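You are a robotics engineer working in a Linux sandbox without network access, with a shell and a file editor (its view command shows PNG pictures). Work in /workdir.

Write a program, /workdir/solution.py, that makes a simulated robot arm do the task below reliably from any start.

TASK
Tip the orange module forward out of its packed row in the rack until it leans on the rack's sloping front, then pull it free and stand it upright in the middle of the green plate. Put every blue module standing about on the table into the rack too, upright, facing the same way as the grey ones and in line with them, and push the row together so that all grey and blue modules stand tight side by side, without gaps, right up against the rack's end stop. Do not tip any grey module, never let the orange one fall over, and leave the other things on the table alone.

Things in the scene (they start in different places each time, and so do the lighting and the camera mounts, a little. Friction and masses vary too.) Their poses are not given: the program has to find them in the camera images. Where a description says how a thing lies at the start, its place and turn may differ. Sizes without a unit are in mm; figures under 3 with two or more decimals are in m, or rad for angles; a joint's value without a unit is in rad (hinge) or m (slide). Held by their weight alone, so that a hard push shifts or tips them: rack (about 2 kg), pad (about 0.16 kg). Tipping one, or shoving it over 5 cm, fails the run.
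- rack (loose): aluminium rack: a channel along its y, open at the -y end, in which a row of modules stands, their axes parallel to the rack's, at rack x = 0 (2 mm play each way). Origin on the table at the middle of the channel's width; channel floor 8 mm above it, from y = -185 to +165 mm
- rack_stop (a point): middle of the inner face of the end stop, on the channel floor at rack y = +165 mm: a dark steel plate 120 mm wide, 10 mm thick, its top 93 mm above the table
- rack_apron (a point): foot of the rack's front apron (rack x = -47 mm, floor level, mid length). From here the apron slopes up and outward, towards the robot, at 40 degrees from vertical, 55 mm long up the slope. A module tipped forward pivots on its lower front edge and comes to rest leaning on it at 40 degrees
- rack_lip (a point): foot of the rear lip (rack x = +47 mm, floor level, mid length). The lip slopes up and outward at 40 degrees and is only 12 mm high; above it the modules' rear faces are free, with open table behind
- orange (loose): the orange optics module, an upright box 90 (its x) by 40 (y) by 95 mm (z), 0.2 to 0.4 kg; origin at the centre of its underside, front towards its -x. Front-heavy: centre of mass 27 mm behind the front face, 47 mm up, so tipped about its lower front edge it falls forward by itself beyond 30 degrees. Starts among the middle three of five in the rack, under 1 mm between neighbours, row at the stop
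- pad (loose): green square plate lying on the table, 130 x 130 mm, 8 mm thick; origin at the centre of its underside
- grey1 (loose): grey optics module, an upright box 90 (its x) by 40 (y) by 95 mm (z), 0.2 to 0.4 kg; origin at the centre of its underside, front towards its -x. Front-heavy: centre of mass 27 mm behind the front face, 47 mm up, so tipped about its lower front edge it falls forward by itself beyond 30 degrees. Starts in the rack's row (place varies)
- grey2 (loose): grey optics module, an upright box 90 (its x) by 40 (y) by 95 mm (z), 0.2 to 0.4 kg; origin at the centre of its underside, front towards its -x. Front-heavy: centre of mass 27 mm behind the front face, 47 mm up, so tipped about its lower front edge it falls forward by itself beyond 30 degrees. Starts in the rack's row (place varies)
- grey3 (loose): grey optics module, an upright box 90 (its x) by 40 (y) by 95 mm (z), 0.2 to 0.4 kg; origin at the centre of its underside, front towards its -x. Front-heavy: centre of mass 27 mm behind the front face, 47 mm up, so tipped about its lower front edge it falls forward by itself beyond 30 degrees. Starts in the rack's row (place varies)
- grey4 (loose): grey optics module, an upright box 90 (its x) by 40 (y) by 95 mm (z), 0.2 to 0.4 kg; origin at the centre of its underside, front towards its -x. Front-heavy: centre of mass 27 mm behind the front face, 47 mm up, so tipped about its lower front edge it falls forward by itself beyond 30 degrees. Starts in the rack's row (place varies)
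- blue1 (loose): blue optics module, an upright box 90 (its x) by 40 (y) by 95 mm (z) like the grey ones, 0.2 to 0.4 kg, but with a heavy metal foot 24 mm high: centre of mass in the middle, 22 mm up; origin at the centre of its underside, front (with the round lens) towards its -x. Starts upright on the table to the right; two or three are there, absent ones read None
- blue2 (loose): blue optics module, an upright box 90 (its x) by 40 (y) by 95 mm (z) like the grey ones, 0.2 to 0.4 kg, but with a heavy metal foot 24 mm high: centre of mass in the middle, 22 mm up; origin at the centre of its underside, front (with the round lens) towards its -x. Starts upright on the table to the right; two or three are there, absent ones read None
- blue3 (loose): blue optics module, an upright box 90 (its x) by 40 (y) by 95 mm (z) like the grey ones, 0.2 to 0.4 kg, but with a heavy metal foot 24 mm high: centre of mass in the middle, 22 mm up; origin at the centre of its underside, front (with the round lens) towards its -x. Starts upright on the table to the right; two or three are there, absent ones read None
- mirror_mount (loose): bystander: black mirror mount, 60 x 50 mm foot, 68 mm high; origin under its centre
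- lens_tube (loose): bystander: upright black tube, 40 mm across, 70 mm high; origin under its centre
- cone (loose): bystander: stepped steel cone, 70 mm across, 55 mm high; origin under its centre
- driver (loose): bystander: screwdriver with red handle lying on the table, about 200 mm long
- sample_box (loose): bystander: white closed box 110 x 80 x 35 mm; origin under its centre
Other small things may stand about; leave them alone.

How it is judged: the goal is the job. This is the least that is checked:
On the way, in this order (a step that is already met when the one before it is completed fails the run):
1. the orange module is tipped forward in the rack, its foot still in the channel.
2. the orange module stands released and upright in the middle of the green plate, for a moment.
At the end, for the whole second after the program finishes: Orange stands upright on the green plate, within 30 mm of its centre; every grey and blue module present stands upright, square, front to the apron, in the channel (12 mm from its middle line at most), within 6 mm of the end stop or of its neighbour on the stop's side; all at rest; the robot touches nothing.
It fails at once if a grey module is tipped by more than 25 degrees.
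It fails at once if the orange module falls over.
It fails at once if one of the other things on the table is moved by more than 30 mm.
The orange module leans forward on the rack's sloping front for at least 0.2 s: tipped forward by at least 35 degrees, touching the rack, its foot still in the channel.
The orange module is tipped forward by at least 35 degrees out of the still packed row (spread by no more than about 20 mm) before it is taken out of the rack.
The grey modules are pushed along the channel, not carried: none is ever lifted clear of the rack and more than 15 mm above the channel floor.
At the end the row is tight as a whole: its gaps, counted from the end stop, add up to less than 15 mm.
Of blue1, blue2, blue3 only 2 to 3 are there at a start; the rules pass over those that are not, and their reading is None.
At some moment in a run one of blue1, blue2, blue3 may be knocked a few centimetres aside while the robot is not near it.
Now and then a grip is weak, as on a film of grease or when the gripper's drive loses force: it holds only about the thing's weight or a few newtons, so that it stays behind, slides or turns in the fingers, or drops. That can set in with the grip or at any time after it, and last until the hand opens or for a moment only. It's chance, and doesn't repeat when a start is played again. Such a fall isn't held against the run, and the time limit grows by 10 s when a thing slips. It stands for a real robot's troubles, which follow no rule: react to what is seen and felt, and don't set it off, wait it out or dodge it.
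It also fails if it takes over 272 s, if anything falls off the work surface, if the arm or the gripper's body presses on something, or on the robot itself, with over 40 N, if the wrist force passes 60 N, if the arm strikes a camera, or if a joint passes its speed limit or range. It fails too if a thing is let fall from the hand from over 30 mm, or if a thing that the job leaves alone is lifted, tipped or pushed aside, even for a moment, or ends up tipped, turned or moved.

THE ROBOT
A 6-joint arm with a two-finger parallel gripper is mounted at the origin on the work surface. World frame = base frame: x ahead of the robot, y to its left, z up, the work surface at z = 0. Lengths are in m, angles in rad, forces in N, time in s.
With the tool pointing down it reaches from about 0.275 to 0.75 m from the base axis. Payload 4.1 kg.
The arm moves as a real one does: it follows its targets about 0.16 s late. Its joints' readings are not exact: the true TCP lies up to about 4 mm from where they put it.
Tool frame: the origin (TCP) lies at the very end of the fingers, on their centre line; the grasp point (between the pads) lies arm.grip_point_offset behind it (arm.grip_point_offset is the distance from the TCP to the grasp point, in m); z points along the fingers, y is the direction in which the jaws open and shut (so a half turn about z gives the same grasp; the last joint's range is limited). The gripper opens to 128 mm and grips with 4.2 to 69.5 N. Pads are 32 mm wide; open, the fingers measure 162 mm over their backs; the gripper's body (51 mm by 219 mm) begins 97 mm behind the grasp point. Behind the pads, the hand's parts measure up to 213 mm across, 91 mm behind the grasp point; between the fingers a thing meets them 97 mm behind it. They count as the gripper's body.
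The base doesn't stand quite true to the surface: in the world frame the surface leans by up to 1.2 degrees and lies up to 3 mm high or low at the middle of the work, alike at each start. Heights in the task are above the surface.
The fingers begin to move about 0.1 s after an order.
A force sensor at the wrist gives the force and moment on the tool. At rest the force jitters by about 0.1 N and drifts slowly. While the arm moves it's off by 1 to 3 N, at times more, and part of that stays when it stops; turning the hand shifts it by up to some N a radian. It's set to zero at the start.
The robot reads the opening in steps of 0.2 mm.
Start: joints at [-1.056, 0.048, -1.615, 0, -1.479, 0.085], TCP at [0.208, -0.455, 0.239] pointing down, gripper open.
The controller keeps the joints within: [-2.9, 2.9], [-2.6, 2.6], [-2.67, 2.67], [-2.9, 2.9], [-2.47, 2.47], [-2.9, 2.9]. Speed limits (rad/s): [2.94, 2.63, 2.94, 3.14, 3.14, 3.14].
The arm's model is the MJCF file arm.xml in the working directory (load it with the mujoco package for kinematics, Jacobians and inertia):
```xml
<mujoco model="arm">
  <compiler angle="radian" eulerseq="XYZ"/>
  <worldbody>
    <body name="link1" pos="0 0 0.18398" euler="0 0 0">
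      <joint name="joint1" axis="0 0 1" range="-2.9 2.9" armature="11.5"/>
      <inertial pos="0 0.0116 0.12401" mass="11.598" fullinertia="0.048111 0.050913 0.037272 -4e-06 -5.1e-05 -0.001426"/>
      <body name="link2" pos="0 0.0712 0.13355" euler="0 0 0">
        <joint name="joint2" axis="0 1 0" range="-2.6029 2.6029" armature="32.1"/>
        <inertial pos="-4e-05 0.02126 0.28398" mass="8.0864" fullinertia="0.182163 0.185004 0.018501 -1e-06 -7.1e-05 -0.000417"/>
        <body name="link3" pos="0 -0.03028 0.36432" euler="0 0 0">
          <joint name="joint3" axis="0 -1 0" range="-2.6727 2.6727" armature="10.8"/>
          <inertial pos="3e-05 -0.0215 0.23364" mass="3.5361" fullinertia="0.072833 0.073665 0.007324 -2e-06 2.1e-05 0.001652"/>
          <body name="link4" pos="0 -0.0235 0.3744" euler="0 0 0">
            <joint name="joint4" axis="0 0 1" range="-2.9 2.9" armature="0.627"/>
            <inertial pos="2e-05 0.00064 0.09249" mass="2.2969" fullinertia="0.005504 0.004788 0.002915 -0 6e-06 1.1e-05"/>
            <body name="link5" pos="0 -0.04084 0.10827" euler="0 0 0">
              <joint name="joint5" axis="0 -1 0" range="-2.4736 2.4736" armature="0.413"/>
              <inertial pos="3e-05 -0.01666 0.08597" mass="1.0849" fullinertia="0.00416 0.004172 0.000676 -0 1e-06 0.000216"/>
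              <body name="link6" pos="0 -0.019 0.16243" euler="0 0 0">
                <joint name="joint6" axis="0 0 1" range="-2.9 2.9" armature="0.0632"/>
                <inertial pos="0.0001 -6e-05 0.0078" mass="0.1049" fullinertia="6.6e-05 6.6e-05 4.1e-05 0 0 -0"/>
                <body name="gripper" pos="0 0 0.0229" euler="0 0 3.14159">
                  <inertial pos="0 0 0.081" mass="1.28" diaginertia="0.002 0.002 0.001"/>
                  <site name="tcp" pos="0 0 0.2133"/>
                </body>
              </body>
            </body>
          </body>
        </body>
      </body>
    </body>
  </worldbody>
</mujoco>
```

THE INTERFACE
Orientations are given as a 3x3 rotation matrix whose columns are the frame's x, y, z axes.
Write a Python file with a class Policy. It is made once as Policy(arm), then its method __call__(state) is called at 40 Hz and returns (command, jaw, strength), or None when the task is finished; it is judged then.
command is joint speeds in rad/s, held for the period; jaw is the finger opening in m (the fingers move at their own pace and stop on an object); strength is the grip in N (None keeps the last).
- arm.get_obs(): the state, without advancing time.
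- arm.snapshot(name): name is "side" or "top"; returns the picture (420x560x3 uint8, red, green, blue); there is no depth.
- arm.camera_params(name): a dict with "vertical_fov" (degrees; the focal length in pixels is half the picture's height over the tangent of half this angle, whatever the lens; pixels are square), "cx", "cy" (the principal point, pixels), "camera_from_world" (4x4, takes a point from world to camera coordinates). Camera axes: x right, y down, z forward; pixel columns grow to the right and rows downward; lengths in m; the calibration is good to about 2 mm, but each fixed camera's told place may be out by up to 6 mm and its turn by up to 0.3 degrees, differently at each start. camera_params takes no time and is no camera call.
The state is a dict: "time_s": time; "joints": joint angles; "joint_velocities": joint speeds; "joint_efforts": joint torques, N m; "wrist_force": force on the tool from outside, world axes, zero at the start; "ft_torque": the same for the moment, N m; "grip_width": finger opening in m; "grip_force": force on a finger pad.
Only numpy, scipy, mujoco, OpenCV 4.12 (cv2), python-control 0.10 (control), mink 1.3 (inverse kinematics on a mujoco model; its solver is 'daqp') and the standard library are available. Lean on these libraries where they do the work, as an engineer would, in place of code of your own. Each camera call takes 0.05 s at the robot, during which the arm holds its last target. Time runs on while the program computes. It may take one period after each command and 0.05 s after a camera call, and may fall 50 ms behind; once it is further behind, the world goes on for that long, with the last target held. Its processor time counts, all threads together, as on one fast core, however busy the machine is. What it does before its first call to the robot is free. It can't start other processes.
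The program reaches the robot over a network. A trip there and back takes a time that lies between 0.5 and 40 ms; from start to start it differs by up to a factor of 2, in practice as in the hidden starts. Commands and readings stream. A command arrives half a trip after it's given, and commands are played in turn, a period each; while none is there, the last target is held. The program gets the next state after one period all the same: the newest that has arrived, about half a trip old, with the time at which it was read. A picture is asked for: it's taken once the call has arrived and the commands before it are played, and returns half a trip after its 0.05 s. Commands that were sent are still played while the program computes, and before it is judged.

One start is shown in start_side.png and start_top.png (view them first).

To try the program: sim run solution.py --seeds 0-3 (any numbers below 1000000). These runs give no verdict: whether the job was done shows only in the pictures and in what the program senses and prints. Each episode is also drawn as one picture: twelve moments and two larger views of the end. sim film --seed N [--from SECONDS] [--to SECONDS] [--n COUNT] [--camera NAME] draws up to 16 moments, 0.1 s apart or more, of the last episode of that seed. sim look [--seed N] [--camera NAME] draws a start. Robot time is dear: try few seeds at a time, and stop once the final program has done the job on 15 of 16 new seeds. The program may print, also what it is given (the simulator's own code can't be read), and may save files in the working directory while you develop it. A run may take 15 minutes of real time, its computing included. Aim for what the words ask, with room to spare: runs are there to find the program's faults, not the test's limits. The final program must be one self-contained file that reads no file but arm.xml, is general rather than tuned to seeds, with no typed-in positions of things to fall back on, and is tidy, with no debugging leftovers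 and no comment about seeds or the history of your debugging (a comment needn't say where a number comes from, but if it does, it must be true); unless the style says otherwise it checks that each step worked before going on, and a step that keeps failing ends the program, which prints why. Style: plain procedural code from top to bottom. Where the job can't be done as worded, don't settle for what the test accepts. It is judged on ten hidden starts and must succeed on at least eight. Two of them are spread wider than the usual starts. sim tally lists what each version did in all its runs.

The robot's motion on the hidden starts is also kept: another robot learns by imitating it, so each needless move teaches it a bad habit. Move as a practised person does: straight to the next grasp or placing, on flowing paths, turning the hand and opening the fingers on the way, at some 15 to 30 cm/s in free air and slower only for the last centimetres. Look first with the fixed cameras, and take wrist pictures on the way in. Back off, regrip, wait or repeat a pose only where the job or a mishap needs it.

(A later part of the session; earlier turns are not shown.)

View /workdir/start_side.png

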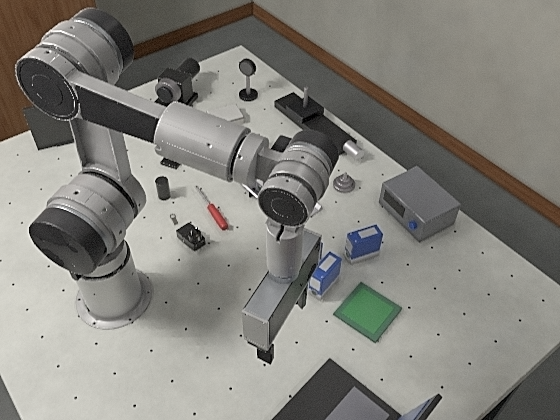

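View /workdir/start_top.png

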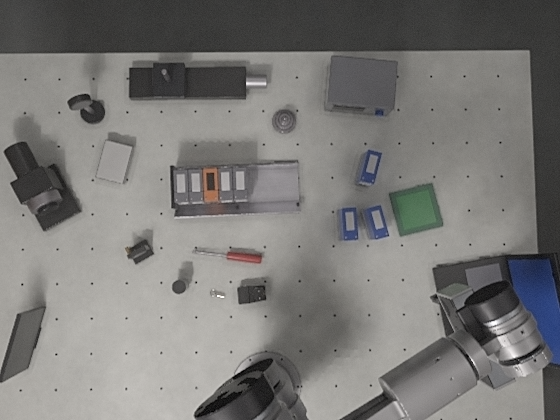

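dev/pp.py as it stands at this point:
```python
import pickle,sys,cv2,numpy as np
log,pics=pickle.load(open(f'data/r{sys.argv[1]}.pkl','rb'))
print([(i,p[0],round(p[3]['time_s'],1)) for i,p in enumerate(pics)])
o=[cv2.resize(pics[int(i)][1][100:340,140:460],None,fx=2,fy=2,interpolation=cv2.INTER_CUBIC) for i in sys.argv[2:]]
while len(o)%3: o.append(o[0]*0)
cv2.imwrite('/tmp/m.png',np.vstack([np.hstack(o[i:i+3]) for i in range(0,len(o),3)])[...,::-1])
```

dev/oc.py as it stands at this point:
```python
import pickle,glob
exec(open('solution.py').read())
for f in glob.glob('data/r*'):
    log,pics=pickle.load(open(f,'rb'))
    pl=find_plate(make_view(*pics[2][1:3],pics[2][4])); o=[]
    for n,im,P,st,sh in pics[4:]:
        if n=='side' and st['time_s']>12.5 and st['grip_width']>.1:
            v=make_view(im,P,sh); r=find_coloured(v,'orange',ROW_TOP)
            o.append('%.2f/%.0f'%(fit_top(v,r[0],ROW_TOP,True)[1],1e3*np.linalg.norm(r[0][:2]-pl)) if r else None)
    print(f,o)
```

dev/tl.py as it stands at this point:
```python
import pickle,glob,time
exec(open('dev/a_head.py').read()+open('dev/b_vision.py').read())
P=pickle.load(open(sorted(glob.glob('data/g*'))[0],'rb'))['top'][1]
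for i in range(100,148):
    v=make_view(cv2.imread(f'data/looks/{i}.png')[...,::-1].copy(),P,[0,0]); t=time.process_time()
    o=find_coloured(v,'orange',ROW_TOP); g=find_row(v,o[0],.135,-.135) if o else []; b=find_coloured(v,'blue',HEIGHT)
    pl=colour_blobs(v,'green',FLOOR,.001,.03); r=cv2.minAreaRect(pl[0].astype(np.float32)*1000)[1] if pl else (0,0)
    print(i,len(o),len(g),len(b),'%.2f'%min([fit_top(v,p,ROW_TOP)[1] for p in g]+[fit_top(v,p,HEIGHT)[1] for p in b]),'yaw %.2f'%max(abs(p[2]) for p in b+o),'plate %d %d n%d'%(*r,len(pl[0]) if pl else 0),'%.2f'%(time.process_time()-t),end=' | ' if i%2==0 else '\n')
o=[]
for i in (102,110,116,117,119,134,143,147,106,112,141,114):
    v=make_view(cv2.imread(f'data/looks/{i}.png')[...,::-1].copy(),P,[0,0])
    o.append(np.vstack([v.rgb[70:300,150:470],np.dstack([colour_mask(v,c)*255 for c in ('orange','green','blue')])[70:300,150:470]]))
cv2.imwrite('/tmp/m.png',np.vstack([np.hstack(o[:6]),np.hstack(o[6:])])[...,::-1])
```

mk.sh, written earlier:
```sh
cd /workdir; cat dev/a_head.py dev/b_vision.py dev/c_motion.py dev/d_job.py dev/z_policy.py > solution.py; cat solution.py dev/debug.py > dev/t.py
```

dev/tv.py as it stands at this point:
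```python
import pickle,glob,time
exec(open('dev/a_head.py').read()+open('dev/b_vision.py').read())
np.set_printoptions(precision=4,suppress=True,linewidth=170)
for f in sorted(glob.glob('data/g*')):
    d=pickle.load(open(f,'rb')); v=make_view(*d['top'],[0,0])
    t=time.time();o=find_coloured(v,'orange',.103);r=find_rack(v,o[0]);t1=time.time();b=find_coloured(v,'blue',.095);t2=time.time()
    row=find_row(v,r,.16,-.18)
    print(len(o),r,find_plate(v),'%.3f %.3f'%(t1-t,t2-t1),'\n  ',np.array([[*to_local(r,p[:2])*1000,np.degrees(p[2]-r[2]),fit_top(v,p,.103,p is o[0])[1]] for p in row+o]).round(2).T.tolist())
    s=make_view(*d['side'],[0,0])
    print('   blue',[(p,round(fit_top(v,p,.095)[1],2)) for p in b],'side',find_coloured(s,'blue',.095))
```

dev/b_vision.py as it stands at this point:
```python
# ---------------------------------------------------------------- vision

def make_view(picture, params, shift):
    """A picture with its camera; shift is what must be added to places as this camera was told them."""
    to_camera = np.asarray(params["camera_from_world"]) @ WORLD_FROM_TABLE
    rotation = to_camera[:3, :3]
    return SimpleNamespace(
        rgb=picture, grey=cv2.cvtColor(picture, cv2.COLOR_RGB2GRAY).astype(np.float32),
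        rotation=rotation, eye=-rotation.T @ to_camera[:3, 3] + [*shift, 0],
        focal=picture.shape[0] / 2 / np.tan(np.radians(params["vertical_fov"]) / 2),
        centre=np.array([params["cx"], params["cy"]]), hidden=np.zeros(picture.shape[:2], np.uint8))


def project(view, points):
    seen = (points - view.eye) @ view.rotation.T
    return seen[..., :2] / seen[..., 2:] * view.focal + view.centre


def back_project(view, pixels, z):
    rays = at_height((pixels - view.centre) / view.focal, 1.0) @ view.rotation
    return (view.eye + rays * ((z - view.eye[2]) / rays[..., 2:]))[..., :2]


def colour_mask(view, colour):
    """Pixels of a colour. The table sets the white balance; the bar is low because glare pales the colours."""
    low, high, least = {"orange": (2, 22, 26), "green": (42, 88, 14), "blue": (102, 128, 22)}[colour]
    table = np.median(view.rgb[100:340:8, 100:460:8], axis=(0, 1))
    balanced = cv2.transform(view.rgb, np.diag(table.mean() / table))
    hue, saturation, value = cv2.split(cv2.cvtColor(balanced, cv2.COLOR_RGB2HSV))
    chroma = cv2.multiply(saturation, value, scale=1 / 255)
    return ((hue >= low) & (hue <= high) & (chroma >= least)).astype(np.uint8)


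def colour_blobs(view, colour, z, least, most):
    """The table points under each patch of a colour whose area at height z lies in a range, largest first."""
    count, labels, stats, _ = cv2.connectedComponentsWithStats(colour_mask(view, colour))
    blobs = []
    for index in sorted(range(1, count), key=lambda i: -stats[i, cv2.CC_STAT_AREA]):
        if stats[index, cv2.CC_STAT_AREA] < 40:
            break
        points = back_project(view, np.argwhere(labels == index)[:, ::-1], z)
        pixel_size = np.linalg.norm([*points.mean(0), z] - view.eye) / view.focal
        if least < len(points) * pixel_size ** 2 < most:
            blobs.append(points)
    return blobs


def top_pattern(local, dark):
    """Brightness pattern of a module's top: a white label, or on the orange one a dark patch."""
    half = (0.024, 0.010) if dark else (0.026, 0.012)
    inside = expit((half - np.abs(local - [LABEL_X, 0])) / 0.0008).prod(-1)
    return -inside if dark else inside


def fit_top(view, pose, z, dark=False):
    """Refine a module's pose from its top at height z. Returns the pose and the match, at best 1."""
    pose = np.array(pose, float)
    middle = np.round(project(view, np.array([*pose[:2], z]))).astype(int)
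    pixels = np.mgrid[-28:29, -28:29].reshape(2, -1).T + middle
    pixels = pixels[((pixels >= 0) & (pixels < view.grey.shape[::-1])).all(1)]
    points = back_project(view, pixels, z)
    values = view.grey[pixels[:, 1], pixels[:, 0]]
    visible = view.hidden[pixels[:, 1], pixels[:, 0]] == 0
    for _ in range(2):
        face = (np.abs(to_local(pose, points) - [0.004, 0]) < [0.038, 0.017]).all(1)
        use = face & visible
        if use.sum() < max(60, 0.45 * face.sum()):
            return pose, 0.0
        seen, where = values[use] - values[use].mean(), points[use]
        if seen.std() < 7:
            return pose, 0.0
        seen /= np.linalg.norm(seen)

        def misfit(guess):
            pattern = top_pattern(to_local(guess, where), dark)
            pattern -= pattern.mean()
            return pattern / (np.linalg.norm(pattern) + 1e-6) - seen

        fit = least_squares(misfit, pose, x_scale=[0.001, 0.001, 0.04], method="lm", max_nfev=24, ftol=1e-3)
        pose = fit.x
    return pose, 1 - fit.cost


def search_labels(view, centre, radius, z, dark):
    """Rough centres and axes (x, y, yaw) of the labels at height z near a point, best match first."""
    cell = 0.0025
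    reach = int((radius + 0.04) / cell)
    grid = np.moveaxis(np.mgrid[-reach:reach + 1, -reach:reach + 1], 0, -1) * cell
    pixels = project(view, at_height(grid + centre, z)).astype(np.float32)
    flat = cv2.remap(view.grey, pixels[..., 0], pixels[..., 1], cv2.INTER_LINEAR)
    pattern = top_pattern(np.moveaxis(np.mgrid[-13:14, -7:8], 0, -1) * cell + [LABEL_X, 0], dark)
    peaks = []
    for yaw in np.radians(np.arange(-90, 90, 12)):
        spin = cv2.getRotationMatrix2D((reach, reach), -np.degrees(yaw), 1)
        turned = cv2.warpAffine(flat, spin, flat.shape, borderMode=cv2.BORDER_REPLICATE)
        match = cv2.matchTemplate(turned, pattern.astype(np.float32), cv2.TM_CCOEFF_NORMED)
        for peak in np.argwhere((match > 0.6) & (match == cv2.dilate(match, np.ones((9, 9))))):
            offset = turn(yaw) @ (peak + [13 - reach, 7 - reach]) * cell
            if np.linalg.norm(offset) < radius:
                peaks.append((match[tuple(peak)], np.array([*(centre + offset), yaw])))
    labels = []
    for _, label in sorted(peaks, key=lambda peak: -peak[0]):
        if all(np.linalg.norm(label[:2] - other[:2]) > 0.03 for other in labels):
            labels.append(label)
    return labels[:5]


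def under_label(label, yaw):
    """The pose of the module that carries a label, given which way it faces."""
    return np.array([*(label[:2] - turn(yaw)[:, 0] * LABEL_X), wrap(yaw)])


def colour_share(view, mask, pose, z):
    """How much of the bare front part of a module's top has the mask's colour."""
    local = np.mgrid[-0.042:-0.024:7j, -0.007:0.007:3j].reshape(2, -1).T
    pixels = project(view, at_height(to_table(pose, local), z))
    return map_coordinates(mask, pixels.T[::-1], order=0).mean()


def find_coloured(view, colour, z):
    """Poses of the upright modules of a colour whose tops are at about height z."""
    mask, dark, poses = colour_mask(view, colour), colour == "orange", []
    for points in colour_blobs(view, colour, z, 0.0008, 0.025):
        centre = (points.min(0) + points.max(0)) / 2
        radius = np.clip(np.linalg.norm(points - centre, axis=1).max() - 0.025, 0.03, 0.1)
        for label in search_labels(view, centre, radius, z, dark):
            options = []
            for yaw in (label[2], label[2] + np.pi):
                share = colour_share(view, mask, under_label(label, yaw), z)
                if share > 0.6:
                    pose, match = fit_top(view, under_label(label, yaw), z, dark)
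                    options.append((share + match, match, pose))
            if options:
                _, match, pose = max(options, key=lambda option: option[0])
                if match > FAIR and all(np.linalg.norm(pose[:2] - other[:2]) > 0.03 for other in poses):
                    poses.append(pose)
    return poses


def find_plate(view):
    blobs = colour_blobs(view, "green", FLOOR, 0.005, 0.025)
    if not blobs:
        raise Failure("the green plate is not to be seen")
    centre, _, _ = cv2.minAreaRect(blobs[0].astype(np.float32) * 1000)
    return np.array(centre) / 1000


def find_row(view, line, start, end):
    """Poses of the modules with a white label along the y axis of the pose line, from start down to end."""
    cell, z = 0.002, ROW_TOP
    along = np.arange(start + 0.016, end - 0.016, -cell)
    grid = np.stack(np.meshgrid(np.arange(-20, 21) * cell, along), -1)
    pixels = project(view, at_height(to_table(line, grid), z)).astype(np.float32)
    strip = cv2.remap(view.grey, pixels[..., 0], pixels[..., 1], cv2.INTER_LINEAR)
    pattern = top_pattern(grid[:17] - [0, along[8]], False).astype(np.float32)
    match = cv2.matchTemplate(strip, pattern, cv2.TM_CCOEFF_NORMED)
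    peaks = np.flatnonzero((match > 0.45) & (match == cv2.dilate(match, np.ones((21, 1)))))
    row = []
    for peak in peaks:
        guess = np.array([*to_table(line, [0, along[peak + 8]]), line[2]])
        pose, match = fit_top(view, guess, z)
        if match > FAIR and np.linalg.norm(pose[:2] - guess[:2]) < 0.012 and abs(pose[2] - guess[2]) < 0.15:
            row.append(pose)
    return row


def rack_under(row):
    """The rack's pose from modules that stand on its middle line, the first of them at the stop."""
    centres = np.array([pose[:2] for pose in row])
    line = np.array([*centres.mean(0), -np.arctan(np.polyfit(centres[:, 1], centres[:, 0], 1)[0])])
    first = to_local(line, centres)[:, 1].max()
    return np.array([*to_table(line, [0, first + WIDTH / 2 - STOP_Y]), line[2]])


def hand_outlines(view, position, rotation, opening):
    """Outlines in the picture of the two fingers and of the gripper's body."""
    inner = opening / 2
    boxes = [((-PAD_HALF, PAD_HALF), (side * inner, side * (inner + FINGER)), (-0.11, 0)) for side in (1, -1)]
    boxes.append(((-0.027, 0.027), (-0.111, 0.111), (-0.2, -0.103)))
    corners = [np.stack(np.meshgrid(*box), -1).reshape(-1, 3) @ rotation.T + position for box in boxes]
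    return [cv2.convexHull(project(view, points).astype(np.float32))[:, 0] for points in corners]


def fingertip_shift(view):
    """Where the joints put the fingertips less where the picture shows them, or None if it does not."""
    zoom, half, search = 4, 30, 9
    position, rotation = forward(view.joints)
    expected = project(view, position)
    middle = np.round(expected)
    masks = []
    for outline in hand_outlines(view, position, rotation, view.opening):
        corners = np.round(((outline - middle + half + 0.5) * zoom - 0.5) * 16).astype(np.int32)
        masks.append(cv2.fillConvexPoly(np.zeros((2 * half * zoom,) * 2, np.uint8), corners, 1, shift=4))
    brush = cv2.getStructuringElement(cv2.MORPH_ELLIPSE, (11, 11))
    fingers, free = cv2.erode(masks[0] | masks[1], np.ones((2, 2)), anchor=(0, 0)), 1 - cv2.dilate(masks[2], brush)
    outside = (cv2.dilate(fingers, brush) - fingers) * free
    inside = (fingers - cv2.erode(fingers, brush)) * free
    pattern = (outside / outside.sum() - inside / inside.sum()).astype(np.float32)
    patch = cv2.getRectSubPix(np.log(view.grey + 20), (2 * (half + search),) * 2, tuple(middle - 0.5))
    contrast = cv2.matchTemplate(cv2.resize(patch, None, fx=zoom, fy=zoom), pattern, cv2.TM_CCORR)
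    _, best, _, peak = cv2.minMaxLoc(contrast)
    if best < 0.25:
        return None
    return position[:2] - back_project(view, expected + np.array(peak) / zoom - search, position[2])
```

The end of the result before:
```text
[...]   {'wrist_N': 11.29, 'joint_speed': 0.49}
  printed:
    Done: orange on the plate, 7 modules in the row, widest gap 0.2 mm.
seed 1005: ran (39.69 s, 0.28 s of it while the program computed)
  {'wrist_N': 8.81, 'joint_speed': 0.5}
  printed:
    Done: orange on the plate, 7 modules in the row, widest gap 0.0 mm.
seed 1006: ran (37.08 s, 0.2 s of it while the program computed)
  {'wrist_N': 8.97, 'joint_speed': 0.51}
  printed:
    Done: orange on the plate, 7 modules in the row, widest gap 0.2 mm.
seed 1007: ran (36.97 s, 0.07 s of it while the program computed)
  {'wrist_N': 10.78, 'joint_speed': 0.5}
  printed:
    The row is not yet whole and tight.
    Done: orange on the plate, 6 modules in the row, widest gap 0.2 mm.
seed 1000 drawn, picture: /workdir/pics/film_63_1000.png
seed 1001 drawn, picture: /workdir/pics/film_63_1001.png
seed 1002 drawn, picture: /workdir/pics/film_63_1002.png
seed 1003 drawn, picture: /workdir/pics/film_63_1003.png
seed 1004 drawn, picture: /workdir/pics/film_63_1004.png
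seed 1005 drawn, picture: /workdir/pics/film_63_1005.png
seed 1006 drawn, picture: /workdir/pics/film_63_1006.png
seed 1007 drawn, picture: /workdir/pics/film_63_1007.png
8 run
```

```bash
cd /workdir; sim run dev/t.py --seeds 1002,1007 | sed 's/peaks (.*limit): //' | tee /tmp/o; t=$(grep -m1 ' log ' /tmp/o | awk '{print $2}'); python dev/pp.py $t 4 5 6
```

View /tmp/m.png

```text
seed 1002: ran (44.15 s, 0.12 s of it while the program computed)
  {'wrist_N': 11.9, 'joint_speed': 0.51}
  printed:
      contrast 0.73 second 0.47
    The orange module is not seen in the middle of the plate; looking for it.
    Done: orange on the plate, 7 modules in the row, widest gap 0.3 mm.
    log 40979
seed 1007: ran (37.38 s, 0.05 s of it while the program computed)
  {'wrist_N': 13.63, 'joint_speed': 0.5}
  printed:
      contrast 0.58 second 0.44
      moved [ 0.5462  0.0997 -0.0811] [ 0.5451  0.0698 -0.0617] top
    The row is not yet whole and tight.
    Done: orange on the plate, 6 modules in the row, widest gap 1.1 mm.
    log 91726
seed 1002 drawn, picture: /workdir/pics/film_65_1002.png
seed 1007 drawn, picture: /workdir/pics/film_65_1007.png
2 run
[(0, 'top', 0.1), (1, 'top', 3.6), (2, 'top', 7.6), (3, 'side', 7.7), (4, 'side', 15.2), (5, 'top', 17.8), (6, 'side', 20.0), (7, 'top', 21.0), (8, 'top', 25.1), (9, 'side', 27.6), (10, 'top', 28.6), (11, 'top', 32.5), (12, 'side', 35.4), (13, 'top', 36.4), (14, 'top', 42.8)]
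```

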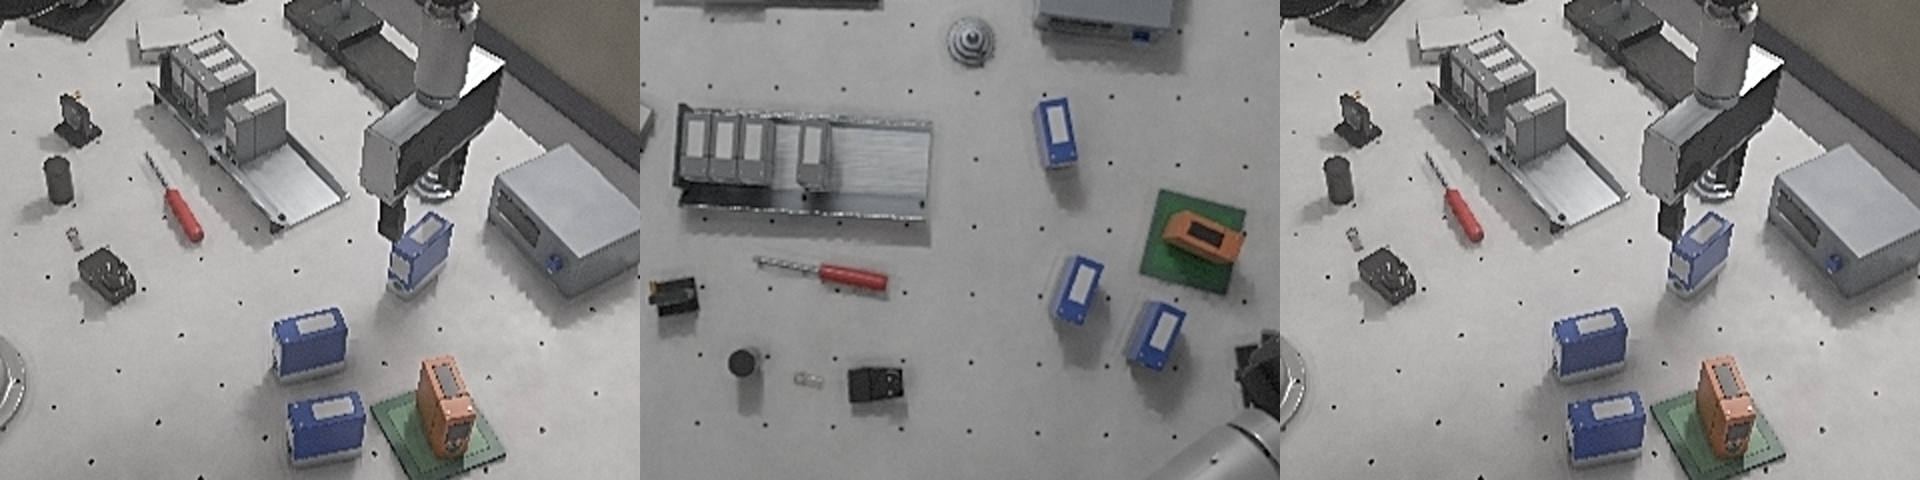

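```bash
cd /workdir; python - <<'E'
def rep(s,a,b):
    assert a in s,a
    return s.replace(a,b)
s=open('dev/b_vision.py').read()
s=rep(s,'''def fit_top(''','''def shades(view, dark):
    """The channel in which a top's pattern stands out best, even in glare: red for the orange module."""
    return view.rgb[..., 0].astype(np.float32) if dark else view.grey


def fit_top(''')
s=rep(s,"values = view.grey[pixels","values = shades(view, dark)[pixels")
s=rep(s,"flat = cv2.remap(view.grey,","flat = cv2.remap(shades(view, dark),")
open('dev/b_vision.py','w').write(s)
E
sh dev/mk.sh; python dev/oc.py; python dev/tv.py | grep '\[\[' | cut -c1-95; sed -i '/^o=\[\]/,$d' dev/tl.py; python dev/tl.py | tr '|' '\n' | awk '{print $2,$3}' | sort | uniq -c
```

```text
data/r32451.pkl ['0.94/8', '0.95/8', '0.94/8']
data/r14.pkl ['0.95/7', '0.95/7']
data/r82517.pkl ['0.95/6', '0.95/6']
data/r51751.pkl ['0.96/6', '0.95/6']
data/r40979.pkl [None, None, None, None]
data/r75358.pkl ['0.97/21', '0.94/22']
data/r34288.pkl ['0.96/5', '0.95/6', '0.97/5', '0.98/5', '0.98/5']
data/r97639.pkl ['0.94/6', '0.94/6', '0.94/6']
data/r12563.pkl ['0.94/9', '0.96/9', '0.96/9', '0.96/9', '0.95/9']
data/r91726.pkl ['0.95/6', '0.96/6', '0.96/6']
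data/r5146.pkl ['0.95/5', '0.93/5', '0.94/5']
data/r66408.pkl ['0.89/7', '0.89/7', '0.88/7', '0.89/7']
data/r20327.pkl ['0.97/6', '0.97/6']
data/r26985.pkl ['0.94/6', '0.94/6', '0.93/6']
data/r11188.pkl ['0.92/6', '0.97/6', '0.97/6']
data/r56101.pkl ['0.89/5', '0.92/6']
data/r95284.pkl ['0.96/6', '0.96/6', '0.96/6']
data/r64861.pkl ['0.96/7', '0.96/7', '0.97/7']
     48 1 4
Traceback (most recent call last):
  File "/workdir/dev/tv.py", line 6, in <module>
    t=time.time();o=find_coloured(v,'orange',.103);r=find_rack(v,o[0]);t1=time.time();b=find_coloured(v,'blue',.095);t2=time.time()
                                                     ^^^^^^^^^
NameError: name 'find_rack' is not defined. Did you mean: 'find_row'?
```

```bash
cd /workdir; cat > dev/x.py <<'E'
import pickle,glob
exec(open('solution.py').read())
np.set_printoptions(precision=3,suppress=True,linewidth=170)
log,pics=pickle.load(open('data/r40979.pkl','rb'))
pl=find_plate(make_view(*pics[2][1:3],pics[2][4])); v=make_view(*pics[4][1:3],pics[4][4]); m=colour_mask(v,'orange')
g=np.array([*pl,np.arctan2(pl[1],pl[0])+1.9]); print(g,fit_top(v,g,ROW_TOP,True))
for p in colour_blobs(v,'orange',ROW_TOP,0,1):
    c=(p.min(0)+p.max(0))/2; print(len(p),c,search_labels(v,c,.06,ROW_TOP,True))
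for f in sorted(glob.glob('data/g*')):
    v=make_view(*pickle.load(open(f,'rb'))['top'],[0,0]); o=find_coloured(v,'orange',ROW_TOP)[0]; G=find_row(v,o,.135,-.135); r=rack_under(G); y=[to_local(r,q[:2])[1] for q in G]; x,oy=to_local(r,o[:2])
    print(np.array([x,oy-(min(a for a in y if a>oy)+max(a for a in y if a<oy))/2])*1e3,end=' ')
v=make_view(*pics[4][1:3],pics[4][4]);c=project(v,np.array([*pl,.08])).astype(int)
z=v.rgb[c[1]-30:c[1]+30,c[0]-30:c[0]+30]
cv2.imwrite('/tmp/m.png',cv2.resize(np.hstack([z,np.dstack([z[...,0]]*3),np.dstack([m[c[1]-30:c[1]+30,c[0]-30:c[0]+30]*255]*3)]),None,fx=7,fy=7,interpolation=0)[...,::-1])
E
python dev/x.py
```

View /tmp/m.png

```text
[ 0.49  -0.423  1.188] (array([ 0.492, -0.423,  1.177]), np.float64(0.7076261990970492))
11029 [0.266 1.094] []
779 [ 0.471 -0.434] [array([ 0.496, -0.415,  1.152])]
[-0.115 -0.854] [-0.642  0.032] [ 0.483 -0.345] [ 0.585 -0.334] [ 0.243 -0.712] [0.545 0.098] [ 0.921 -0.043] [-0.973 -0.142] [0.381 0.582] [ 0.243 -0.558] [ 0.822 -0.221] [0.336 0.431]
```

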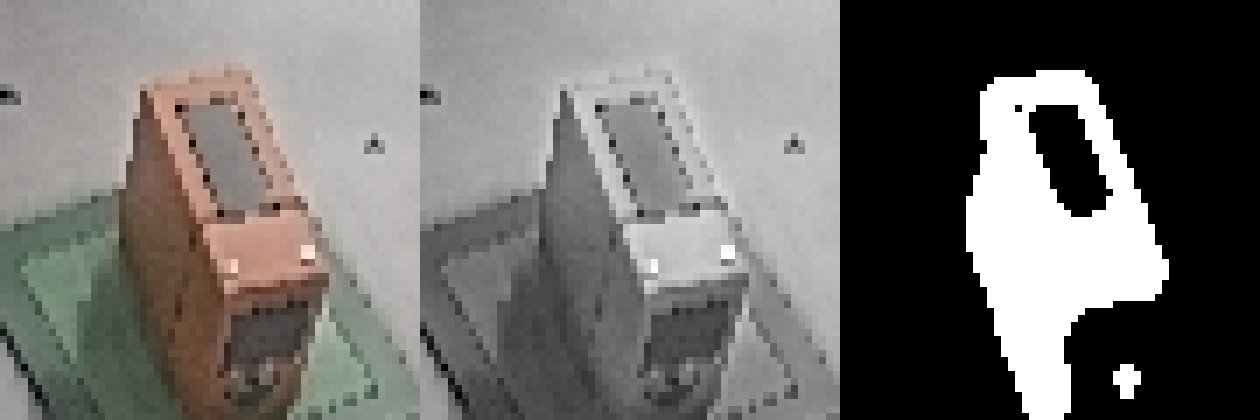

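```bash
cd /workdir; python - <<'E'
s=open('dev/b_vision.py').read()
s=s.replace("view.rgb[..., 0].astype(np.float32) if dark","view.rgb @ np.float32([1, 0, -0.6]) if dark").replace("even in glare: red for the orange module","even in glare: redness for the orange module")
open('dev/b_vision.py','w').write(s)
E
sh dev/mk.sh; cat >> dev/x.py <<'E'
print()
t=make_view(*pics[5][1:3],pics[5][4]); o=find_coloured(make_view(*pics[0][1:3],pics[5][4]),'orange',ROW_TOP)[0]
print([round(fit_top(v,p,ROW_TOP)[1],2) for p in find_row(t,o,.135,-.135)],[round(fit_top(v,p,HEIGHT)[1],2) for p in find_coloured(t,'blue',HEIGHT)])
E
python dev/x.py; python dev/oc.py | cut -c1-50; python dev/tl.py | tr '|' '\n' | awk '{print $2,$3}' | sort | uniq -c
```

```text
[ 0.49  -0.423  1.188] (array([ 0.493, -0.423,  1.176]), np.float64(0.8749033819685078))
11029 [0.266 1.094] []
779 [ 0.471 -0.434] [array([ 0.496, -0.415,  1.152]), array([ 0.469, -0.481, -0.314])]
[-0.152 -0.726] [-0.696  0.02 ] [ 0.427 -0.389] [ 0.546 -0.341] [ 0.31  -0.671] [0.488 0.07 ] [ 0.779 -0.071] [-0.792 -0.159] [0.346 0.589] [ 0.203 -0.584] [ 0.668 -0.26 ] [0.314 0.475] 
[np.float64(0.87), np.float64(0.9), np.float64(0.9), np.float64(0.91)] [np.float64(0.91), np.float64(0.91), np.float64(0.8)]
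data/r32451.pkl ['0.95/8', '0.95/8', '0.95/8']
data/r14.pkl ['0.95/8', '0.95/8']
data/r82517.pkl ['0.95/6', '0.95/6']
data/r51751.pkl ['0.96/6', '0.95/6']
data/r40979.pkl ['0.88/3', '0.87/3', '0.88/3', '0.
data/r75358.pkl ['0.96/21', '0.92/21']
data/r34288.pkl ['0.93/6', '0.92/6', '0.95/5', '0.
data/r97639.pkl ['0.95/6', '0.96/6', '0.96/6']
data/r12563.pkl ['0.93/9', '0.95/9', '0.95/9', '0.
data/r91726.pkl ['0.95/6', '0.97/6', '0.96/6']
data/r5146.pkl ['0.96/5', '0.94/5', '0.95/5']
data/r66408.pkl ['0.93/7', '0.95/7', '0.94/7', '0.
data/r20327.pkl ['0.95/6', '0.95/6']
data/r26985.pkl ['0.96/6', '0.95/6', '0.95/6']
data/r11188.pkl ['0.91/6', '0.98/6', '0.97/6']
data/r56101.pkl ['0.94/5', '0.95/6']
data/r95284.pkl ['0.96/6', '0.95/6', '0.96/6']
data/r64861.pkl ['0.95/7', '0.94/8', '0.96/7']
     48 1 4
```

```bash
cd /workdir; sim run solution.py --seeds 2000-2015 | sed 's/peaks (.*limit): //' | grep -v printed | tee /tmp/o | grep -v drawn; python -c "
import cv2,numpy as np,re
f=re.findall(r'picture: (\S+)',open('/tmp/o').read())
ims=[cv2.resize(cv2.imread(p)[760:1000,110:520],None,fx=1.2,fy=1.2,interpolation=cv2.INTER_CUBIC) for p in f]
cv2.imwrite('/tmp/m.png',np.vstack([np.hstack(ims[i*4:i*4+4]) for i in range(4)]))"
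```

View /tmp/m.png

```text
seed 2000: ran (31.11 s, 0.27 s of it while the program computed)
  {'wrist_N': 10.58, 'joint_speed': 0.49}
    Done: orange on the plate, 6 modules in the row, widest gap 0.8 mm.
seed 2001: ran (30.64 s, 0.51 s of it while the program computed)
  {'wrist_N': 9.94, 'joint_speed': 0.43}
    Done: orange on the plate, 6 modules in the row, widest gap 0.2 mm.
seed 2002: ran (38.16 s, 0.45 s of it while the program computed)
  {'wrist_N': 8.3, 'joint_speed': 0.5}
    Done: orange on the plate, 7 modules in the row, widest gap 0.1 mm.
seed 2003: ran (31.62 s, 0.32 s of it while the program computed)
  {'wrist_N': 9.91, 'joint_speed': 0.49}
    Done: orange on the plate, 6 modules in the row, widest gap 0.2 mm.
seed 2004: ran (37.67 s, 0.33 s of it while the program computed)
  {'wrist_N': 9.0, 'joint_speed': 0.43}
    Done: orange on the plate, 7 modules in the row, widest gap 0.3 mm.
seed 2005: ran (33.07 s, 0.17 s of it while the program computed)
  {'wrist_N': 10.71, 'joint_speed': 0.5}
    Done: orange on the plate, 6 modules in the row, widest gap 0.0 mm.
seed 2006: ran (36.76 s, 0.33 s of it while the program computed)
  {'wrist_N': 7.35, 'joint_speed': 0.48}
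    Done: orange on the plate, 7 modules in the row, widest gap 0.2 mm.
seed 2007: ran (31.24 s, 0.42 s of it while the program computed)
  {'wrist_N': 9.57, 'joint_speed': 0.49}
    Done: orange on the plate, 6 modules in the row, widest gap 0.5 mm.
seed 2008: ran (33.82 s, 0.15 s of it while the program computed)
  {'wrist_N': 11.23, 'joint_speed': 0.49}
    A blue module is not where it was; looking for it.
    Done: orange on the plate, 6 modules in the row, widest gap 0.5 mm.
seed 2009: ran (38.3 s, 0.18 s of it while the program computed)
  {'wrist_N': 16.86, 'joint_speed': 0.51}
    Done: orange on the plate, 7 modules in the row, widest gap 0.5 mm.
seed 2010: ran (39.16 s, 0.28 s of it while the program computed)
  {'wrist_N': 8.53, 'joint_speed': 0.5}
    Done: orange on the plate, 7 modules in the row, widest gap 0.5 mm.
seed 2011: ran (38.25 s, 0.12 s of it while the program computed)
  {'wrist_N': 9.03, 'joint_speed': 0.49}
    Done: orange on the plate, 7 modules in the row, widest gap 0.1 mm.
seed 2012: ran (39.53 s, 0.18 s of it while the program computed)
  {'wrist_N': 7.39, 'joint_speed': 0.51}
    Done: orange on the plate, 7 modules in the row, widest gap 0.3 mm.
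seed 2013: ran (32.12 s)
  {'wrist_N': 9.11, 'joint_speed': 0.48}
    Done: orange on the plate, 6 modules in the row, widest gap 0.1 mm.
seed 2014: ran (31.83 s)
  {'wrist_N': 8.52, 'joint_speed': 0.49}
    Done: orange on the plate, 6 modules in the row, widest gap 0.4 mm.
seed 2015: ran (36.66 s, 0.07 s of it while the program computed)
  {'wrist_N': 8.21, 'joint_speed': 0.45}
    Done: orange on the plate, 7 modules in the row, widest gap 0.1 mm.
16 run
```

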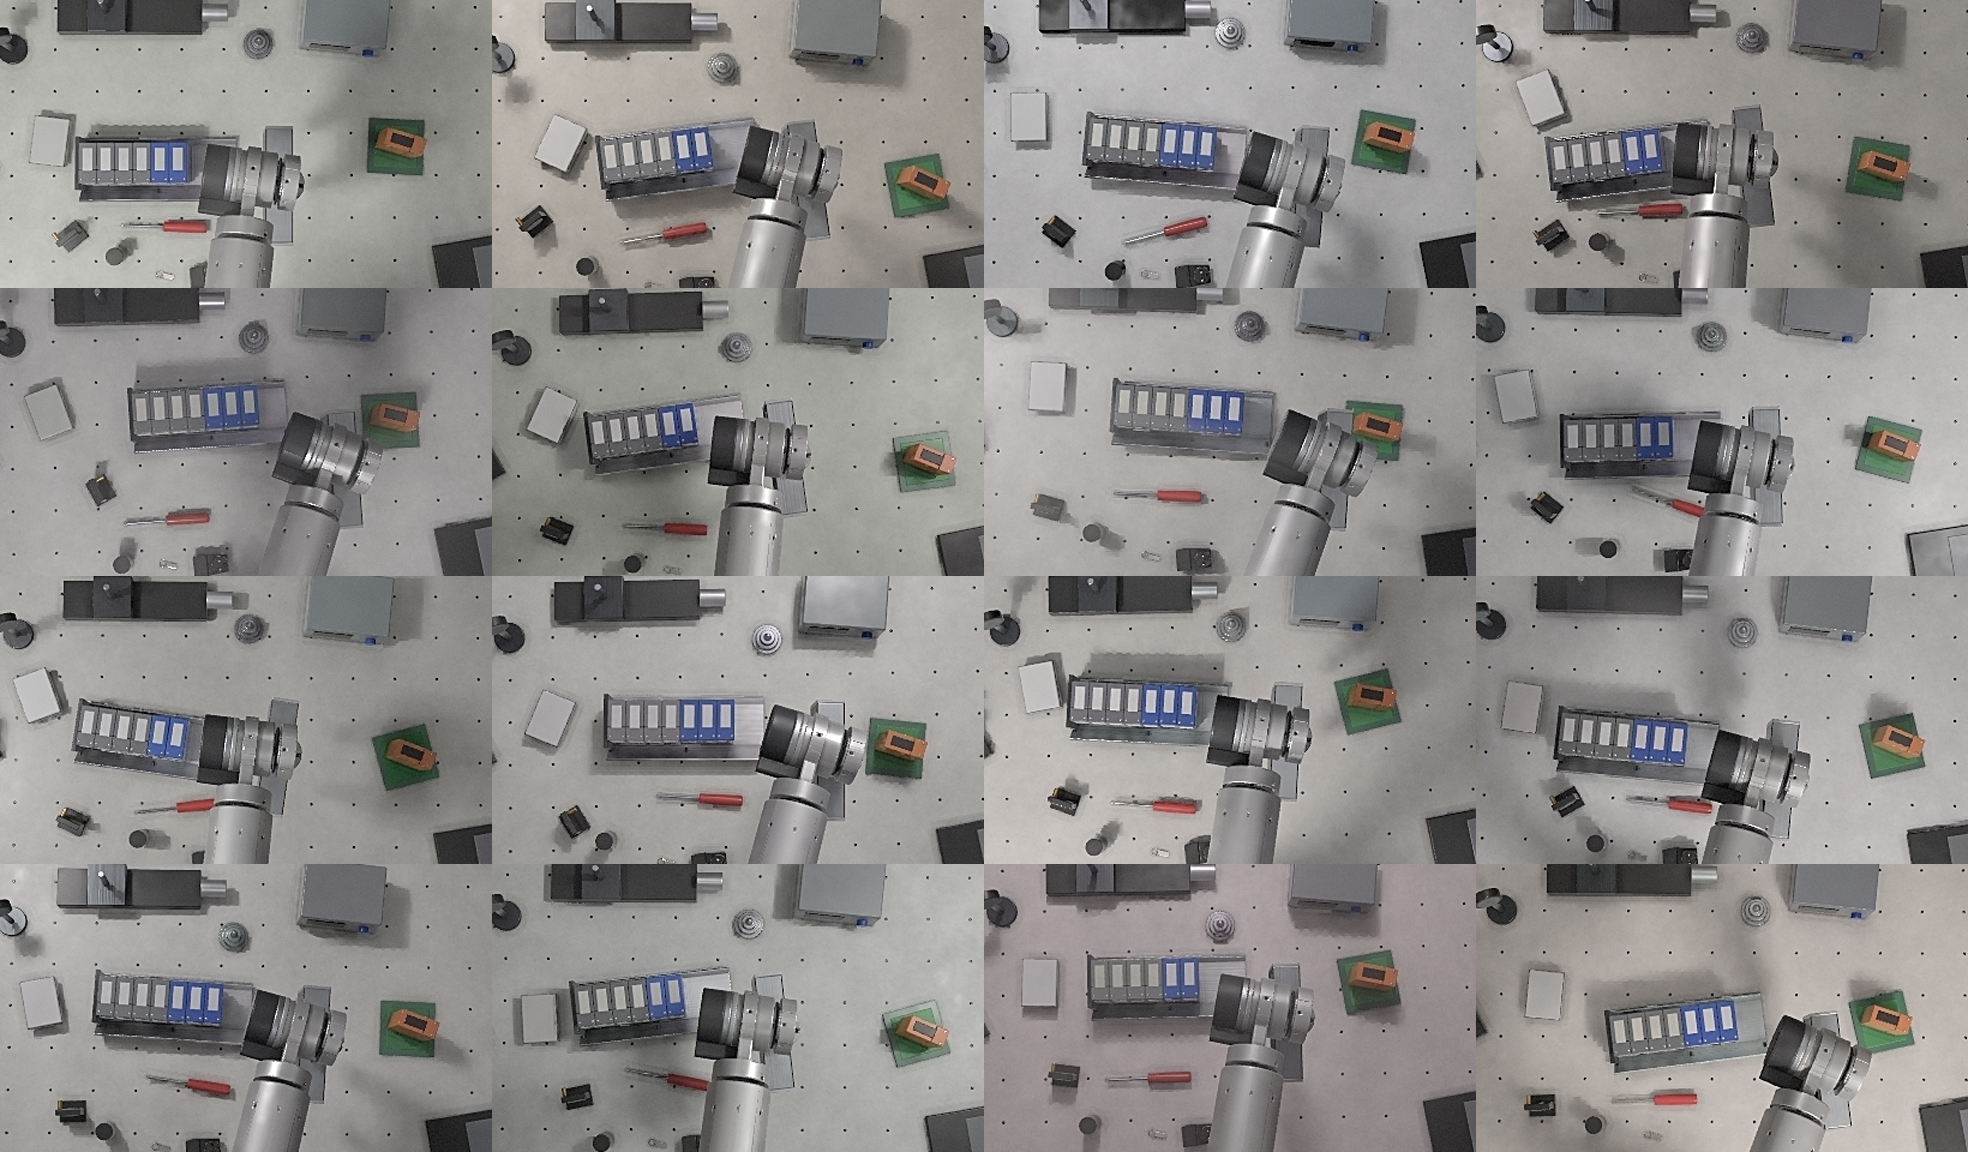

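```bash
cd /workdir; sed -n 1,55p solution.py; grep -n -i 'seed\|debug\|pickle\|open(' solution.py; for n in $(grep -oP '^(def \K\w+|[A-Z_]+(?=[ ,]))' solution.py); do [ $(grep -c "\b$n\b" solution.py) -lt 2 ] && echo unused $n; done; sim tally solution.py | tail -8
```

```text
"""Take the orange module out of the rack, stand it on the plate, and fill the row with the blue ones.

All places are in the table frame (the base frame levelled to the work surface), in m and rad.
A thing's pose is (x, y, yaw). A hand pose is (x, y, z, yaw, tilt): at yaw 0 the jaws open along y,
and tilt swings the fingertips about the jaw axis towards the hand's +x.
Steps that take time are generators, which yield one joint target per control period.
"""
from collections import deque
from types import SimpleNamespace

import cv2
import mujoco
import numpy as np
from scipy.ndimage import map_coordinates
from scipy.optimize import least_squares
from scipy.spatial.transform import Rotation
from scipy.special import expit

cv2.setNumThreads(1)

DT = 0.025
LENGTH, WIDTH, HEIGHT = 0.090, 0.040, 0.095     # of a module
LABEL_X = 0.0085                                # centre of the label on a module's top
FLOOR = 0.008                                   # height of the channel floor, and of the plate
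ROW_TOP = FLOOR + HEIGHT
STOP_Y, OPEN_Y = 0.165, -0.185                  # ends of the channel, in the rack's frame
PIVOT = np.array([-0.047, FLOOR])               # (x, z) of the apron's foot
LEAN = np.radians(40)
GREYS = 4

PAD_HALF, FINGER = 0.016, 0.017                 # half a finger's width, and its thickness
NARROW, WIDE = 0.070, 0.110                     # openings for a module's width and for its length
FIRM, GENTLE = 30.0, 10.0                       # a gentle grip gives way, which softens setting down
GRIP_HEIGHT = 0.052                             # fingertips above the underside of an upright module
ORANGE_GRIP = np.array([0.021, 0.060])          # fingertips behind and above the leaning module's front edge
CLEAR_Z = 0.135                                 # fingertips at this height pass over every module
FAST = 0.28                                     # speed in free air
SWINGS = (-0.22, 0.25, -0.40)                   # where to stand clear of something to see it, tried in turn
UPRIGHT_TRIM = 0.003                            # the hand lands this much further out when not tilted outwards
FAIR, GOOD = 0.73, 0.85                         # match of a module's top: enough to know it, and to place it by
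TRIES = 4

# How the base stands to the work surface, surveyed with the cameras; the same at every start.
WORLD_FROM_TABLE = np.eye(4)
WORLD_FROM_TABLE[:3, :3] = Rotation.from_rotvec([0.006, -0.0046, 0]).as_matrix()
WORLD_FROM_TABLE[2, 3] = -0.004

MODEL = mujoco.MjModel.from_xml_path("arm.xml")
DATA = mujoco.MjData(MODEL)
JOINT_RANGE = (MODEL.jnt_range + [0.03, -0.03]).T
TOP_JOINT_SPEED = 2.0


class Failure(Exception):
    """The job cannot go on; the message says why."""
version 8, dev/t.py: 8 runs, on seeds 4-11; peak wrist force 12 N, highest fall 0 mm, largest shift of a thing to be left alone 0 mm
version 9, dev/ti.py: 4 runs, on seeds 0-3; peak wrist force 21 N, highest fall 46 mm, largest shift of a thing to be left alone 0 mm
version 10, dev/ti.py: 4 runs, on seeds 4,6,8,11; peak wrist force 20 N, highest fall 11 mm, largest shift of a thing to be left alone 0 mm
version 11, dev/ti.py: 3 runs, on seeds 8-9,11; peak wrist force 16 N, highest fall 61 mm, largest shift of a thing to be left alone 0 mm
version 12, dev/t.py: 4 runs, on seeds 102,114,116,143; peak wrist force 12 N, highest fall 0 mm, largest shift of a thing to be left alone 0 mm
version 13, solution.py: 8 runs, on seeds 1000-1007; peak wrist force 14 N, highest fall 0 mm, largest shift of a thing to be left alone 0 mm
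version 14, dev/t.py: 2 runs, on seeds 1002,1007; peak wrist force 14 N, highest fall 0 mm, largest shift of a thing to be left alone 0 mm
version 15, solution.py as it stands: 16 runs, on seeds 2000-2015; peak wrist force 17 N, highest fall 1 mm, largest shift of a thing to be left alone 0 mm
```

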